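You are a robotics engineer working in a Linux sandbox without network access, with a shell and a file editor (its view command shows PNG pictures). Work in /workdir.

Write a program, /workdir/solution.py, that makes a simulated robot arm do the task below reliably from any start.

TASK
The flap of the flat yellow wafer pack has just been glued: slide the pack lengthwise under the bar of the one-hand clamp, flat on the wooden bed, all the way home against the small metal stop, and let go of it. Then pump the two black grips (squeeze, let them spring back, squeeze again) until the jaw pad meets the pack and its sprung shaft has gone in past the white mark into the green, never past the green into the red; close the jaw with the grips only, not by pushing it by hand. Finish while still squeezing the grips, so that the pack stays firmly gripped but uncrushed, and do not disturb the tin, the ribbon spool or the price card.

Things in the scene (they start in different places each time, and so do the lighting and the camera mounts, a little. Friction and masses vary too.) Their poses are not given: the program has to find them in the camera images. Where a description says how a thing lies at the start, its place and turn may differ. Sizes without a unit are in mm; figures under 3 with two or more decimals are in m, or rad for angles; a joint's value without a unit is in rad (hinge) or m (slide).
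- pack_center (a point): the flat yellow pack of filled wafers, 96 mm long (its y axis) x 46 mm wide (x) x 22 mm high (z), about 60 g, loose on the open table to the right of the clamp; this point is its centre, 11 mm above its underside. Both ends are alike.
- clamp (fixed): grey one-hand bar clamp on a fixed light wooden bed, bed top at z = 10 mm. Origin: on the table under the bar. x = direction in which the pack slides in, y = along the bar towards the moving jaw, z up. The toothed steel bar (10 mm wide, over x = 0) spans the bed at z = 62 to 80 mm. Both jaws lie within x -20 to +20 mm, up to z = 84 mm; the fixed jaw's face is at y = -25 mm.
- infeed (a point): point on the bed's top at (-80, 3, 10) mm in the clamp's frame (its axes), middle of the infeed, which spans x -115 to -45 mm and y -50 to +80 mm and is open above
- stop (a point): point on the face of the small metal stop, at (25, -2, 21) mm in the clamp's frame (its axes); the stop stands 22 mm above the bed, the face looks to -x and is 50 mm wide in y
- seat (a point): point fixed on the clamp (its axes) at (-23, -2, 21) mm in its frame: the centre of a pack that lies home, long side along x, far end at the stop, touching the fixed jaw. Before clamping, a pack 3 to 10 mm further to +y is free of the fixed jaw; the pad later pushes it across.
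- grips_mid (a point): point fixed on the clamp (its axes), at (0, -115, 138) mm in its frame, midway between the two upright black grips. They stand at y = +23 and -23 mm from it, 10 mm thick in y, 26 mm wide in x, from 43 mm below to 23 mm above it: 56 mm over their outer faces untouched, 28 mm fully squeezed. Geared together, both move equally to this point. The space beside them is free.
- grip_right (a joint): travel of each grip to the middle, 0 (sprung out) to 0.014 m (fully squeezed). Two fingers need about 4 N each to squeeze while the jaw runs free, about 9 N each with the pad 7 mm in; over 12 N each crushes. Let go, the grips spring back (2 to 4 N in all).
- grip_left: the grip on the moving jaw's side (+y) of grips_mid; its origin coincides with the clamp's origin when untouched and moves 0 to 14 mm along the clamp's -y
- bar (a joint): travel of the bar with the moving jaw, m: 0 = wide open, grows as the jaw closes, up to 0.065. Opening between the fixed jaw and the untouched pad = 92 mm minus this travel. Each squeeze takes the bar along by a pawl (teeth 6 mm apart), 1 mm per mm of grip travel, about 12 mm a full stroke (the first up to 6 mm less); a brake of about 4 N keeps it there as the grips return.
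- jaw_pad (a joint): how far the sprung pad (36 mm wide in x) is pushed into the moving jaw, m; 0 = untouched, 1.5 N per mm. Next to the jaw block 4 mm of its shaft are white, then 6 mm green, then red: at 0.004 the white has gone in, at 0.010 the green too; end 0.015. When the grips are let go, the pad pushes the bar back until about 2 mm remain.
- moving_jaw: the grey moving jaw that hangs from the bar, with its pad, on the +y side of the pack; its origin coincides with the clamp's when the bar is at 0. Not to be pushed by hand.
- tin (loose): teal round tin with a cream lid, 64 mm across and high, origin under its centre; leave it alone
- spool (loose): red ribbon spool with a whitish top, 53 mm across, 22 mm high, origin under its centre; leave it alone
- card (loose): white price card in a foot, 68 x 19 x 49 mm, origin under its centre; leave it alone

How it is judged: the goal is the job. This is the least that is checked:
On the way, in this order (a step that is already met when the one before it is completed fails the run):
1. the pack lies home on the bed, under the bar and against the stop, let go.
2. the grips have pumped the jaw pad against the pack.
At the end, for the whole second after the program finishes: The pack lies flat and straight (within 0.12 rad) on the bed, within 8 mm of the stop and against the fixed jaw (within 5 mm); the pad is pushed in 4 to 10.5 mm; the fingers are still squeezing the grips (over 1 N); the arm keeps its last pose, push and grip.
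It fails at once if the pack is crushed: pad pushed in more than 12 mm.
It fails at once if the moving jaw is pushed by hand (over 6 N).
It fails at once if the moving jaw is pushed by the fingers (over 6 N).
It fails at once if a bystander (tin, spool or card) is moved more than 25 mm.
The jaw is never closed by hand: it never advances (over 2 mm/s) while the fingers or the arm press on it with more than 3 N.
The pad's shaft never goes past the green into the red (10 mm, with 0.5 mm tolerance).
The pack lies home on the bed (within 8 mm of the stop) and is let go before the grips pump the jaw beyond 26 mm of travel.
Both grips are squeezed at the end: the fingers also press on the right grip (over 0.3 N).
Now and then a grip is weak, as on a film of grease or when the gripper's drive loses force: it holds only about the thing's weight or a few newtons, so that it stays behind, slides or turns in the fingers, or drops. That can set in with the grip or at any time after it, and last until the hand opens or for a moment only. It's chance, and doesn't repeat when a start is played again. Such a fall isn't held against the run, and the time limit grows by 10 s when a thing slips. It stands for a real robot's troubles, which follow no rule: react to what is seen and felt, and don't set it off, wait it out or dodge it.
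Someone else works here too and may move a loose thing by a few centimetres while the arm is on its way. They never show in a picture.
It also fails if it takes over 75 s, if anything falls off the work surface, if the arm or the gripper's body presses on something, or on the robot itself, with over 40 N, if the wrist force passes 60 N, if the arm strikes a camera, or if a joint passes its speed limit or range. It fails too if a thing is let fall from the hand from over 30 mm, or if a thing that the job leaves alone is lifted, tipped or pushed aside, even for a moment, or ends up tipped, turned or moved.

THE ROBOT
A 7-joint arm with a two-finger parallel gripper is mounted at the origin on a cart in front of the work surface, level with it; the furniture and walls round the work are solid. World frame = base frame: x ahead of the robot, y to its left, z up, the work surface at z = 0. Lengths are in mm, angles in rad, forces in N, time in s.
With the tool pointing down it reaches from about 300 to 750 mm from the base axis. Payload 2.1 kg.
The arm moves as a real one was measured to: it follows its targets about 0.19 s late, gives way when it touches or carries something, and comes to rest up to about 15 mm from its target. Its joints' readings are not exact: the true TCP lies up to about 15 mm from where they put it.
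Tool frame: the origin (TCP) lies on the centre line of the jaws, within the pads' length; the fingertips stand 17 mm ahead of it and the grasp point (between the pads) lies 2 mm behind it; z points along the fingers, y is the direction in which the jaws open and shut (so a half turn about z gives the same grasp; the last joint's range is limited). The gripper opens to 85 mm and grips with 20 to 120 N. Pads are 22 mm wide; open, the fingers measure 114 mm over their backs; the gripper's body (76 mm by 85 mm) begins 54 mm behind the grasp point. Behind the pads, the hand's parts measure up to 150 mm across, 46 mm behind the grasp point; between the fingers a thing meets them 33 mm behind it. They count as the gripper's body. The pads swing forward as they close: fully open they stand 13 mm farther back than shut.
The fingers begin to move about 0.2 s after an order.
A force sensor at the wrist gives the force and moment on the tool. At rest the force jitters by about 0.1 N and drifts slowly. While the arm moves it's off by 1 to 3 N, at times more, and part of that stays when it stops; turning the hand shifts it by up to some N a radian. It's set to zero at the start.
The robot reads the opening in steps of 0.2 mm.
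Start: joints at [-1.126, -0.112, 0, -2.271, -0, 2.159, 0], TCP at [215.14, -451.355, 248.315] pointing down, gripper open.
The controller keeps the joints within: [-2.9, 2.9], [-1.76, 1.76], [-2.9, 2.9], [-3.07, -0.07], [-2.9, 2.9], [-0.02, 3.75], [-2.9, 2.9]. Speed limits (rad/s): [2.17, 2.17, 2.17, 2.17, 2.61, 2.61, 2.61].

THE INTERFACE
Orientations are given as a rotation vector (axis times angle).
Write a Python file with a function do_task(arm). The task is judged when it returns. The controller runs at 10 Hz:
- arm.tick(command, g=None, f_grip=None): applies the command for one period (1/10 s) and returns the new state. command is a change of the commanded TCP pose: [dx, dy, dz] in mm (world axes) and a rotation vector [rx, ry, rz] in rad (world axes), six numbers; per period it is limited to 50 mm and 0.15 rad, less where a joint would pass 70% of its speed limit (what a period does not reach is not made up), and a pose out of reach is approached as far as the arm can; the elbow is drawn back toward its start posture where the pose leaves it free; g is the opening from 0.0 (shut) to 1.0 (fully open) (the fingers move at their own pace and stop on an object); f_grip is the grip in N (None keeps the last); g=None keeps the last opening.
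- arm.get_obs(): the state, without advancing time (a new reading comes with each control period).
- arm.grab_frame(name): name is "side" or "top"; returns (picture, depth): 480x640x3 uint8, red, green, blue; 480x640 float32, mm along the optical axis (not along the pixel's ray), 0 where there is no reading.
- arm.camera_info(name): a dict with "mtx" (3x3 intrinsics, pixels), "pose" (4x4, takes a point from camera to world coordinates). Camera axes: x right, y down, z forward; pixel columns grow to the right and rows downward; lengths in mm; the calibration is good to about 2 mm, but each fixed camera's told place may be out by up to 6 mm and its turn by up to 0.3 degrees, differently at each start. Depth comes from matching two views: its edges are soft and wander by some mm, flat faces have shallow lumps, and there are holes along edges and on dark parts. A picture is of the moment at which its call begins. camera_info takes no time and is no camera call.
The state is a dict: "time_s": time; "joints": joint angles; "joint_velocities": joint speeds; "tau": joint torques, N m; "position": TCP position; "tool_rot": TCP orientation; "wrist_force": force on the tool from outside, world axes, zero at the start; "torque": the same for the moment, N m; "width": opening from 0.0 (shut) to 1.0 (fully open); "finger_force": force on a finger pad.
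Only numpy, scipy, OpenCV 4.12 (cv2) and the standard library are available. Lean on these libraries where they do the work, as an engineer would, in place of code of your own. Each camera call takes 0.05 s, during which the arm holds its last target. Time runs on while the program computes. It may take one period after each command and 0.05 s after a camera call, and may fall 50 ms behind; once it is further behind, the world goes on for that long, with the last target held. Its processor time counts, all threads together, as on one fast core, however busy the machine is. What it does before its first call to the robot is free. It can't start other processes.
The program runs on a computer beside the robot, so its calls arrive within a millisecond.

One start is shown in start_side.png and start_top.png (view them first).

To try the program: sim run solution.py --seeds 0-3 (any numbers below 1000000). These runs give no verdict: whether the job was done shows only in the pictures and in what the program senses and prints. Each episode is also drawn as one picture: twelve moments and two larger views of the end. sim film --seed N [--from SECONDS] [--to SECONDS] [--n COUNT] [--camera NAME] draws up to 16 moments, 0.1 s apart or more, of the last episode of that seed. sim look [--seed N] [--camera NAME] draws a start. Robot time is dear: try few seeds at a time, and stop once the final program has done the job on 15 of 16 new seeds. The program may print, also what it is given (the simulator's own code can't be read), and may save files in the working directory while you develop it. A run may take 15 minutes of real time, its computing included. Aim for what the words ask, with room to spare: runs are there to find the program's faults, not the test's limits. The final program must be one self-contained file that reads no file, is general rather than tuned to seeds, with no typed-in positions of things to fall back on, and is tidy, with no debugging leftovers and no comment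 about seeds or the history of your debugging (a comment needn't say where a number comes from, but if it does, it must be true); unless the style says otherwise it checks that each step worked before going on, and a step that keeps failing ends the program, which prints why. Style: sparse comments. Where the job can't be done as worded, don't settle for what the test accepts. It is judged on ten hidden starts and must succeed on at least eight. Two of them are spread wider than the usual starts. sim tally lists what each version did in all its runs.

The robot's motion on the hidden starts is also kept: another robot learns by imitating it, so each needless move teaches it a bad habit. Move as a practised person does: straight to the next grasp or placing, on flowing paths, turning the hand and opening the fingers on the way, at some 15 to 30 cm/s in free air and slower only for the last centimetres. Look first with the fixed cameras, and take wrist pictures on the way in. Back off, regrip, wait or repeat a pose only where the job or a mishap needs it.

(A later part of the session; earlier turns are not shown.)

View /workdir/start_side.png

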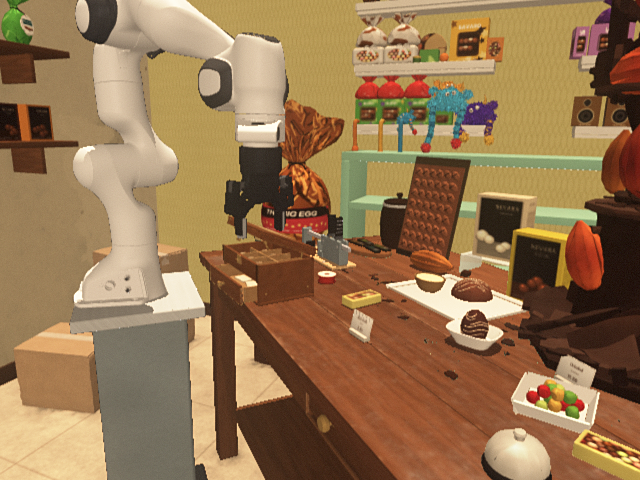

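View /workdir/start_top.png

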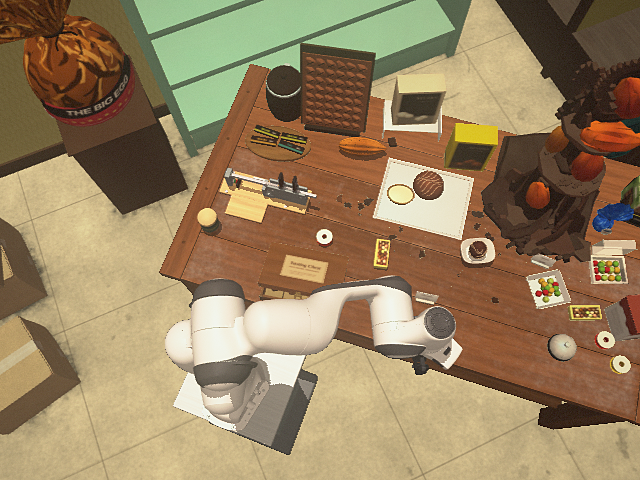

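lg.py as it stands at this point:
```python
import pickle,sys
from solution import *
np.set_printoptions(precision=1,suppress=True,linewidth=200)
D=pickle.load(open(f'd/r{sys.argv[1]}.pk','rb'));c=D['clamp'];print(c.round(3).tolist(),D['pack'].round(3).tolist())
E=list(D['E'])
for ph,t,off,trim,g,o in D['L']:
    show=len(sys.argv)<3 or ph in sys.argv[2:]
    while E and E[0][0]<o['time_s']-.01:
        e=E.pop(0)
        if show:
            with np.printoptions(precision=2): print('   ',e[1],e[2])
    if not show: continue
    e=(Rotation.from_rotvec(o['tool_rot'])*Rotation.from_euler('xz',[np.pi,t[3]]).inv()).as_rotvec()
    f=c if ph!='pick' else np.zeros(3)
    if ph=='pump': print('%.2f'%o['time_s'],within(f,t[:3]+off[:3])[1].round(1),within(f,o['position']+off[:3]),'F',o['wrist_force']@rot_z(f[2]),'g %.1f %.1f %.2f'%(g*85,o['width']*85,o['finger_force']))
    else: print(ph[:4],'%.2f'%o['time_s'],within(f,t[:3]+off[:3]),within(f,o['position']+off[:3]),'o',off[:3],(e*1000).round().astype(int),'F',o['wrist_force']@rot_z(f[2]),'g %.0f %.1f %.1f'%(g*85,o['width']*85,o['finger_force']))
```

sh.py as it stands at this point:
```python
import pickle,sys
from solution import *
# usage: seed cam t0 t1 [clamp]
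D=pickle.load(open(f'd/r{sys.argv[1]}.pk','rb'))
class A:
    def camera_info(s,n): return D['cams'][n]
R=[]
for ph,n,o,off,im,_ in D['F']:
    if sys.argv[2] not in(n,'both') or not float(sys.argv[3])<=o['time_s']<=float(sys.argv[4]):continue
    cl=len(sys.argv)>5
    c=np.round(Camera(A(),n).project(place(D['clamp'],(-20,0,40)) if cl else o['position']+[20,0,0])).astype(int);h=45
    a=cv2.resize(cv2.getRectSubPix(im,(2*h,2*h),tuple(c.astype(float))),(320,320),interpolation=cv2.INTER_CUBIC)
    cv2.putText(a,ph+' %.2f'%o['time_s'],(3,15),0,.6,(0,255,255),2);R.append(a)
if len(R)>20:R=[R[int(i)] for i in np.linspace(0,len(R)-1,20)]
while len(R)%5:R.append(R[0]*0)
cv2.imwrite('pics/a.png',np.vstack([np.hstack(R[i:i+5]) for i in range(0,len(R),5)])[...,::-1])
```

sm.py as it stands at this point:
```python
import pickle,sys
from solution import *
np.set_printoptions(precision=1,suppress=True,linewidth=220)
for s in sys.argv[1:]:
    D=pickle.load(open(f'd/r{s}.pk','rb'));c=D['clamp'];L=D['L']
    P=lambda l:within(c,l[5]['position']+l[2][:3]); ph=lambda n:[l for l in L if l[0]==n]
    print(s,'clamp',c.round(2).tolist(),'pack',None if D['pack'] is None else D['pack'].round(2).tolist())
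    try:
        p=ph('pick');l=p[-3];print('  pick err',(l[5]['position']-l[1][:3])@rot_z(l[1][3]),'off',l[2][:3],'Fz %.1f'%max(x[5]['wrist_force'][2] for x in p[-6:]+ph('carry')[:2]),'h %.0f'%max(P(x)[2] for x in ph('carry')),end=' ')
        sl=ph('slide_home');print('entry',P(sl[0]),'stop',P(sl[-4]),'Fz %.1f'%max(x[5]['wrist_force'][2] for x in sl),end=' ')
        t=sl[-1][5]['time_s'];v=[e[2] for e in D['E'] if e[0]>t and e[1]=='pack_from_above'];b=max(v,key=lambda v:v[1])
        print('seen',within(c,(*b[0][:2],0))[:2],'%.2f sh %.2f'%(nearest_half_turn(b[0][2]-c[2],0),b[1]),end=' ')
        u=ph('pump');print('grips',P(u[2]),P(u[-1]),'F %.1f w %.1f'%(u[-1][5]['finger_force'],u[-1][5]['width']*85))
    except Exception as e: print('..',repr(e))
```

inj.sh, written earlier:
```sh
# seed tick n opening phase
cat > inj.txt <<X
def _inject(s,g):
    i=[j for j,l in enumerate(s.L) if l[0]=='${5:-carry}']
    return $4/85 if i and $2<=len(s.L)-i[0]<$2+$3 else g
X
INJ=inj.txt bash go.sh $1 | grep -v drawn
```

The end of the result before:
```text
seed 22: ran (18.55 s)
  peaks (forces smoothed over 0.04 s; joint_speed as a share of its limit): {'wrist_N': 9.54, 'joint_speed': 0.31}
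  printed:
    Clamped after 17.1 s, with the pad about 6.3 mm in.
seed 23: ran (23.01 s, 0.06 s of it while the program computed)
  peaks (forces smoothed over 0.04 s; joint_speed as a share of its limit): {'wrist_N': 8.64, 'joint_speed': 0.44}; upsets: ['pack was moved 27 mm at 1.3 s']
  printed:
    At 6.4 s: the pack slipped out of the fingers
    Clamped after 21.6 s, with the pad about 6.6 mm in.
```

```bash
cd /workdir; python3 lg.py 22 carry | sed -n 10,18p; bash inj.sh 22 7 2 47; python3 lg.py 22 carry lay_down | tr -s ' '| sed -n 8,75p; python3 sh.py 22 side 4.5 13; cp pics/a.png pics/b.png;  python3 sh.py 23 top 6 16 c
```

View /workdir/pics/a.png

```text
carr 4.50 [-145.5 -355.5  160.6] [-138.5 -377.3   94.3] o [-6.6  4.9 -6.5] [-20 -12  -1] F [ 0.8 -0.4 -1.5] g 0 45.1 48.9
carr 4.65 [-143.1 -336.7  196.2] [-136.4 -369.   142.1] o [-5.7  5.2 -6.5] [-23 -14   5] F [ 2.8 -0.6  0.8] g 46 45.1 48.9
carr 4.75 [-140.9 -318.4  215.7] [-136.7 -358.3  169.6] o [-5.7  5.2 -6.5] [-21 -14  16] F [ 1.1 -0.7 -0. ] g 46 45.1 48.9
    pack_droop 0.0
carr 4.90 [-136.4 -283.2  234.4] [-135.2 -333.5  206.8] o [-5.7  5.2 -6.5] [-18 -14  31] F [ 1.7 -0.2  0.8] g 0 46.3 4.0
carr 5.00 [-133.2 -257.   239.3] [-132.6 -312.6  224.3] o [-5.7  5.2 -6.5] [-16 -14  34] F [ 2.5 -1.3  0.6] g 0 46.3 4.0
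    pack_droop 0.0
carr 5.15 [-128.2 -216.9  240. ] [-125.9 -271.9  240.7] o [-5.7  5.2 -6.5] [-14 -14  39] F [ 1.1 -1.3 -0. ] g 0 45.1 48.7
carr 5.25 [-124.8 -190.2  240. ] [-122.6 -244.7  243.6] o [-5.7  5.2 -6.5] [-12 -14  39] F [ 2.5 -1.   0.6] g 0 45.1 48.7
seed 22: ran (22.65 s, 0.05 s of it while the program computed)
  peaks (forces smoothed over 0.04 s; joint_speed as a share of its limit): {'wrist_N': 9.52, 'joint_speed': 0.31}
  printed:
    At 5.2 s: the pack slipped out of the fingers
    Clamped after 21.2 s, with the pad about 6.3 mm in.
 pack_droop 0.0
carr 4.40 [-146.5 -363.2 134.8] [-139. -378.4 66.4] o [-6.6 4.9 -6.5] [-17 -14 0] F [ 1.2 -1.1 -1.6] g 0 45.1 48.9
carr 4.50 [-145.5 -355.5 160.6] [-138.5 -377.3 94.3] o [-6.6 4.9 -6.5] [-20 -12 -1] F [ 0.8 -0.4 -1.5] g 0 45.1 48.9
carr 4.65 [-143.1 -336.7 196.2] [-136.4 -369. 142.1] o [-5.7 5.2 -6.5] [-23 -14 5] F [ 2.8 -0.6 0.8] g 47 45.1 48.9
carr 4.75 [-140.9 -318.4 215.7] [-136.7 -358.3 169.6] o [-5.7 5.2 -6.5] [-21 -14 16] F [ 1.1 -0.7 -0. ] g 47 45.1 48.9
 pack_droop 0.0
carr 4.90 [-136.4 -283.2 234.4] [-135. -333.6 207.1] o [-5.7 5.2 -6.5] [-19 -15 31] F [ 1.7 -0.2 1.2] g 0 47.1 0.0
carr 5.00 [-133.2 -257. 239.3] [-132.4 -312.7 225. ] o [-5.7 5.2 -6.5] [-16 -15 34] F [ 2.5 -1.3 1. ] g 0 47.1 0.0
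 pack_droop 0.0
carr 5.15 [-128.2 -216.9 240. ] [-125.8 -271.9 241.6] o [-5.7 5.2 -6.5] [-14 -15 39] F [ 1.1 -1.4 0.3] g 0 26.3 0.0
carr 8.50 [-151.6 -313. 20. ] [-149.1 -315.2 23. ] o [-4.7 5.1 -7.8] [ 2 -6 -3] F [ 1. -0.8 -0.4] g 0 44.9 48.7
carr 8.65 [-151.6 -313. 29.6] [-150.5 -314.4 22.3] o [-5.9 5.6 -7.8] [ 2 -5 -2] F [ 0.6 -0.6 0.5] g 0 44.9 48.8
carr 8.75 [-151.6 -313. 44.2] [-149.8 -314.7 22.7] o [-5.9 5.6 -7.8] [ 2 -6 -2] F [ 0.3 -0.4 -0.9] g 0 44.9 48.7
 pack_droop 0.0
carr 8.90 [-151.3 -311.1 77.3] [-145.4 -316.2 28. ] o [-5.9 5.6 -7.8] [ -2 -16 -3] F [ 1. -1.7 -1. ] g 0 44.9 48.7
carr 9.00 [-150.2 -304.7 103.4] [-143.6 -316.4 38.8] o [-5.9 5.6 -7.8] [ -3 -15 -8] F [ 1.9 -1.1 -3.5] g 0 44.9 48.7
 pack_droop 0.0
carr 9.15 [-146.9 -283.8 137.2] [-139.6 -314.2 74. ] o [-5.9 5.6 -7.8] [ -5 -15 -24] F [ 2.1 -0.7 -0. ] g 0 44.9 48.7
carr 9.25 [-143.5 -263. 153.1] [-137.7 -306.8 101.2] o [-5.9 5.6 -7.8] [ -6 -14 -36] F [ 1.8 -0.2 -0.6] g 0 44.9 48.7
carr 9.40 [-137.6 -226.4 166.2] [-132.1 -281.6 141.2] o [-5.6 4.8 -7.8] [ -7 -17 -48] F [ 1.6 -1.6 2.1] g 0 44.9 48.7
carr 9.50 [-133.5 -200.7 169.5] [-128.5 -258.1 158.8] o [-5.6 4.8 -7.8] [ -7 -18 -51] F [ 3.7 -1.6 1.9] g 0 44.9 48.7
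 pack_droop 0.0
carr 9.65 [-127.3 -161.8 170. ] [-123.9 -214.1 171.1] o [-5.6 4.8 -7.8] [ -6 -17 -51] F [ 2.1 -0.5 0.5] g 0 44.9 48.7
carr 9.75 [-123.1 -135.8 170. ] [-122.1 -187.1 172.1] o [-5.6 4.8 -7.8] [ -5 -14 -51] F [-0.4 -2.1 0.7] g 0 44.9 48.7
 pack_droop 0.0
carr 9.90 [-116.9 -97. 169. ] [-119.4 -145.3 170. ] o [-5.6 4.8 -7.8] [ -3 -9 -50] F [1.3 0.1 0.1] g 0 44.9 48.7
carr 10.00 [-112.7 -71.3 165. ] [-118.2 -120.8 169.7] o [-5.6 4.8 -7.8] [ -2 -8 -52] F [ 3.2 -3. -0.3] g 0 44.9 48.6
carr 10.15 [-107.1 -36.3 151.2] [-119.9 -82.7 168.5] o [-7. 3.3 -7.8] [ 0 -6 -49] F [3.8 0.8 0.1] g 0 44.9 48.7
carr 10.25 [-104.3 -18.5 137. ] [-120.9 -60.1 164.8] o [-7. 3.3 -7.8] [ -4 0 -43] F [1.5 0.5 0.8] g 0 44.9 48.7
 pack_droop 0.0
carr 10.40 [-101.6 -1.8 111.8] [-120.1 -27.8 150.9] o [-7. 3.3 -7.8] [ -8 10 -28] F [ 1.3 1. -0.9] g 0 44.9 48.7
carr 10.50 [-100.7 3.9 95.1] [-117.6 -14.1 137. ] o [-7. 3.3 -7.8] [-10 11 -19] F [2.2 0.7 0.9] g 0 44.9 48.7
 pack_droop 0.0
carr 10.65 [-100.1 7.4 73. ] [-114.6 -0.4 109. ] o [-7. 3.3 -7.8] [-8 15 -8] F [ 1. -0.3 -0.8] g 0 44.9 48.7
carr 10.75 [-100. 8. 60.9] [-112.4 3.7 91.5] o [-7. 3.3 -7.8] [-6 17 -4] F [ 1.2 -0.5 -0. ] g 0 44.9 48.7
carr 10.90 [-100. 8. 46.9] [-110.8 2.8 67.5] o [-8.2 0.8 -7.8] [-4 20 -2] F [-0. -0.8 -0.9] g 0 44.9 48.7
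carr 11.00 [-100. 8. 40.4] [-108.3 3.1 56. ] o [-8.2 0.8 -7.8] [-3 20 -2] F [ 1.3 -1.2 -0.8] g 0 44.9 48.7
 pack_droop 0.0
carr 11.15 [-100. 8. 35.] [-104.3 4.7 43. ] o [-8.2 0.8 -7.8] [-1 17 -2] F [ 2.3 -0.2 -0.8] g 0 44.9 48.7
carr 11.25 [-100. 8. 34.] [-102.2 5.8 37.8] o [-8.2 0.8 -7.8] [-1 15 -2] F [ 1.9 -0.8 -0.2] g 0 44.9 48.7
```

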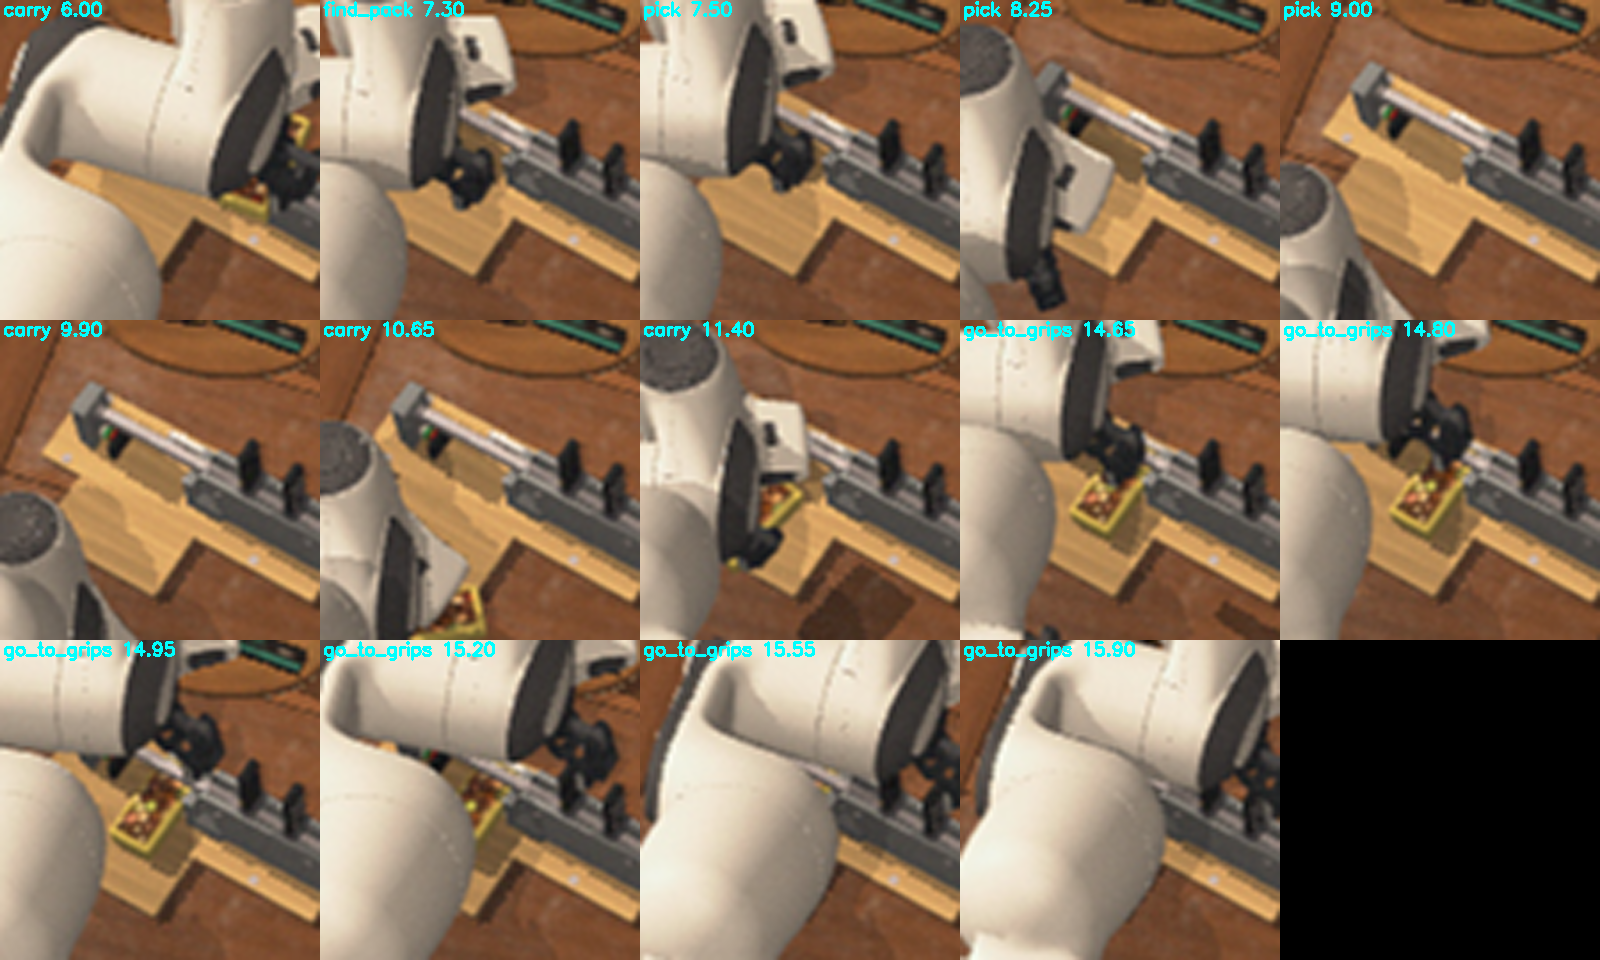

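```bash
cd /workdir; bash inj.sh 22 5 5 46.36; python3 lg.py 22 carry lay_down run | tr -s ' '| sed -n 8,75p; python3 sh.py 22 side 4.5 13
```

View /workdir/pics/a.png

```text
seed 22: ran (18.55 s)
  peaks (forces smoothed over 0.04 s; joint_speed as a share of its limit): {'wrist_N': 9.49, 'joint_speed': 0.31}
  printed:
    Clamped after 17.1 s, with the pad about 6.3 mm in.
 pack_droop 0.0
carr 4.40 [-146.5 -363.2 134.8] [-139. -378.4 66.4] o [-6.6 4.9 -6.5] [-17 -14 0] F [ 1.2 -1.1 -1.6] g 46 45.1 48.9
carr 4.50 [-145.5 -355.5 160.6] [-138.5 -377.3 94.3] o [-6.6 4.9 -6.5] [-20 -12 -1] F [ 0.8 -0.4 -1.5] g 46 45.1 48.9
carr 4.65 [-143.1 -336.7 196.2] [-136.4 -369. 142.1] o [-5.7 5.2 -6.5] [-23 -14 5] F [ 2.8 -0.7 0.9] g 46 46.5 2.9
carr 4.75 [-140.9 -318.4 215.7] [-136.7 -358.3 169.6] o [-5.7 5.2 -6.5] [-21 -14 16] F [ 1.1 -0.7 0. ] g 46 46.5 2.9
 pack_droop 0.0
carr 4.90 [-136.4 -283.2 234.4] [-135.2 -333.5 206.8] o [-5.7 5.2 -6.5] [-18 -14 31] F [ 1.7 -0.2 0.8] g 46 46.5 2.9
carr 5.00 [-133.2 -257. 239.3] [-132.6 -312.6 224.3] o [-5.7 5.2 -6.5] [-16 -14 34] F [ 2.5 -1.3 0.6] g 0 46.5 2.9
 pack_droop 0.0
carr 5.15 [-128.2 -216.9 240. ] [-125.9 -271.9 240.7] o [-5.7 5.2 -6.5] [-14 -14 39] F [ 1.2 -1.4 -0.1] g 0 45.1 49.5
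carr 5.25 [-124.8 -190.2 240. ] [-122.6 -244.7 243.6] o [-5.7 5.2 -6.5] [-12 -14 39] F [ 2.5 -1. 0.6] g 0 45.1 49.6
carr 5.40 [-119.8 -150.2 240. ] [-119.5 -202.5 241.3] o [-6. 3.4 -6.5] [-9 -7 41] F [ 2.2 -0.4 0.2] g 0 45.1 49.6
carr 5.50 [-116.5 -123.5 240. ] [-117.8 -176.1 239.5] o [-6. 3.4 -6.5] [-7 -4 38] F [ 1.7 -0.9 0.3] g 0 45.1 49.6
 pack_droop 0.0
carr 5.65 [-111.5 -83.8 235.6] [-114.3 -133.5 238.4] o [-6. 3.4 -6.5] [-7 -2 38] F [ 2. 0.1 -0.4] g 0 45.1 49.7
carr 5.75 [-108.4 -58.9 225.8] [-113.4 -108.3 238.2] o [-6. 3.4 -6.5] [-7 -2 34] F [ 2.4 -1.3 0.4] g 0 45.1 49.7
 pack_droop 0.0
carr 5.90 [-104.5 -28.3 200.2] [-115.1 -68.3 234.7] o [-6. 3.4 -6.5] [-7 4 30] F [2.3 0.2 0.6] g 0 45.1 49.7
carr 6.00 [-102.8 -14.1 177.9] [-115.3 -45.9 226.4] o [-6. 3.4 -6.5] [-3 5 22] F [0.4 0.6 1.6] g 0 45.1 49.7
carr 6.15 [-101.2 -1.6 144.2] [-115.6 -19.5 198.6] o [-7.3 1.9 -6.5] [ 3 8 13] F [ 0.3 0.9 -0.5] g 0 45.1 49.7
carr 6.25 [-100.6 2.9 123.5] [-113.4 -8.9 176.1] o [-7.3 1.9 -6.5] [3 8 8] F [2.4 0.5 0.7] g 0 45.1 49.7
 pack_droop 0.0
carr 6.40 [-100.2 6.4 96.2] [-110.8 2.2 138.4] o [-7.3 1.9 -6.5] [ 5 14 3] F [ 0.2 -0.4 -1.7] g 0 45.1 49.7
carr 6.50 [-100.1 7.4 80.7] [-108.9 5.1 117.2] o [-7.3 1.9 -6.5] [ 7 16 1] F [ 1.3 0.6 -0.1] g 0 45.1 49.7
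 pack_droop 0.0
carr 6.65 [-100. 8. 61.6] [-107.2 6.5 88.4] o [-7.3 1.9 -6.5] [ 8 18 -2] F [ 1.6 -1.3 -0.5] g 0 45.1 49.7
carr 6.75 [-100. 8. 51.6] [-106.5 6.5 73.9] o [-7.3 1.9 -6.5] [ 7 17 -3] F [ 1.2 -0.8 -0.6] g 0 45.1 49.7
carr 6.90 [-100. 8. 40.9] [-107.5 4.1 55.8] o [-8.5 -0.6 -6.5] [ 6 16 -4] F [ 1.5 -1. -1.6] g 0 45.1 49.7
carr 7.00 [-100. 8. 36.8] [-107.2 4.7 47.6] o [-8.5 -0.6 -6.5] [ 5 14 -4] F [ 1.7 -1.2 -0.5] g 0 45.1 49.7
 pack_droop 0.0
carr 7.15 [-100. 8. 34.] [-105.4 6.7 39.2] o [-8.5 -0.6 -6.5] [ 4 11 -3] F [ 1.4 -0.8 -0.1] g 0 45.1 49.7
```

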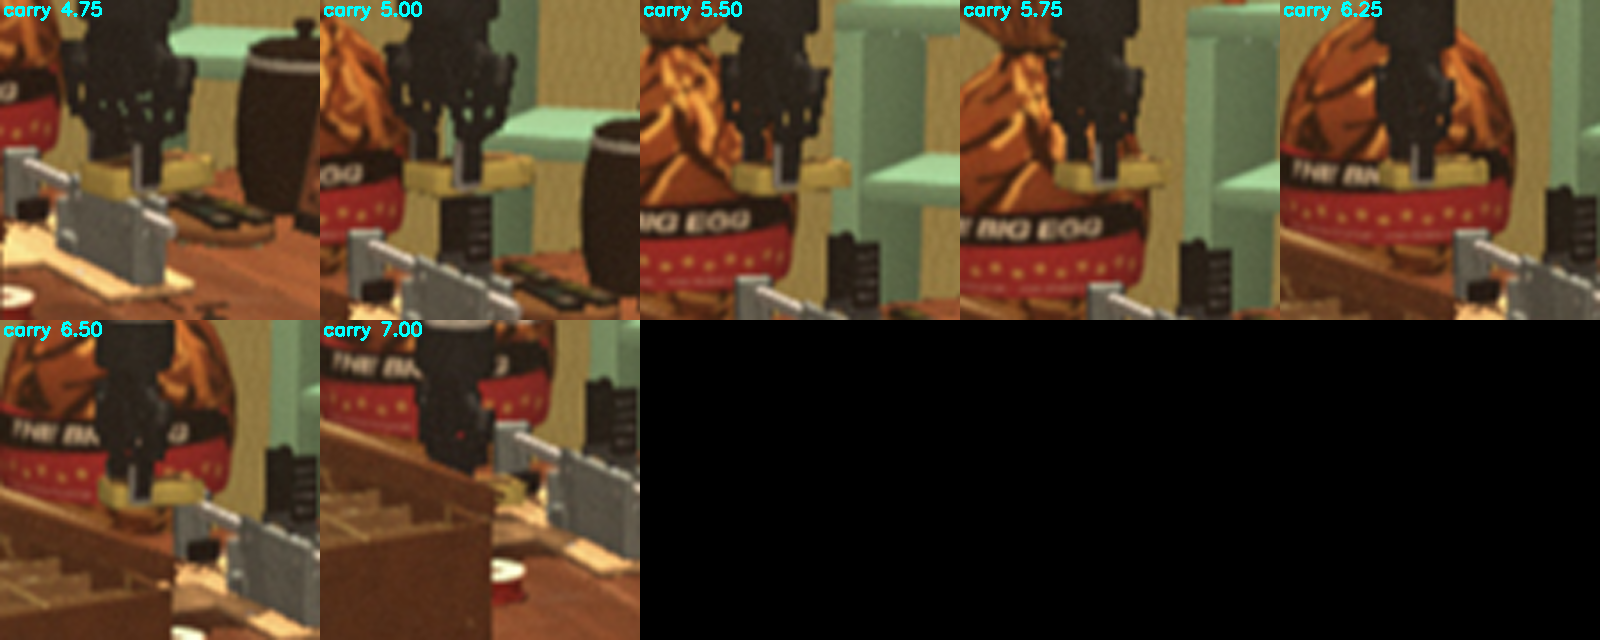

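```bash
cd /workdir; python3 sm.py 22; bash inj.sh 22 5 5 46.48; python3 lg.py 22 carry lay_down run | tr -s ' '| sed -n 8,65p; python3 sh.py 22 side 4.5 13
```

View /workdir/pics/a.png

```text
22 clamp [622.0, 146.95, 0.07] pack [525.11, -229.12, 0.2]
  pick err [ 1.7 -2.   0.3] off [-5.7  5.2 -6.5] Fz 1.7 h 244 entry [-103.9    7.7   36.5] stop [-47.2   2.3  31.6] Fz 3.9 seen [-20.1   4.1] -0.03 sh 0.91 grips [   2.1 -113.7  149.2] [   5.4 -116.2  152.8] F 8.8 w 29.3
seed 22: ran (46.36 s, 0.36 s of it while the program computed)
  peaks (forces smoothed over 0.04 s; joint_speed as a share of its limit): {'wrist_N': 40.25, 'joint_speed': 0.51}
  printed:
    At 5.2 s: the pack slipped out of the fingers
    At 13.5 s: the fingers met something on the way down
    At 18.2 s: the fingers missed the pack
    At 27.0 s: the fingers missed the pack
    At 35.5 s: the fingers missed the pack
    At 43.9 s: the fingers missed the pack
    Stopped: the pack could not be brought home
Traceback (most recent call last):
  File "/workdir/lg.py", line 4, in <module>
    D=pickle.load(open(f'd/r{sys.argv[1]}.pk','rb'));c=D['clamp'];print(c.round(3).tolist(),D['pack'].round(3).tolist())
                                                                                            ^^^^^^^^^^^^^^^
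AttributeError: 'NoneType' object has no attribute 'round'
```

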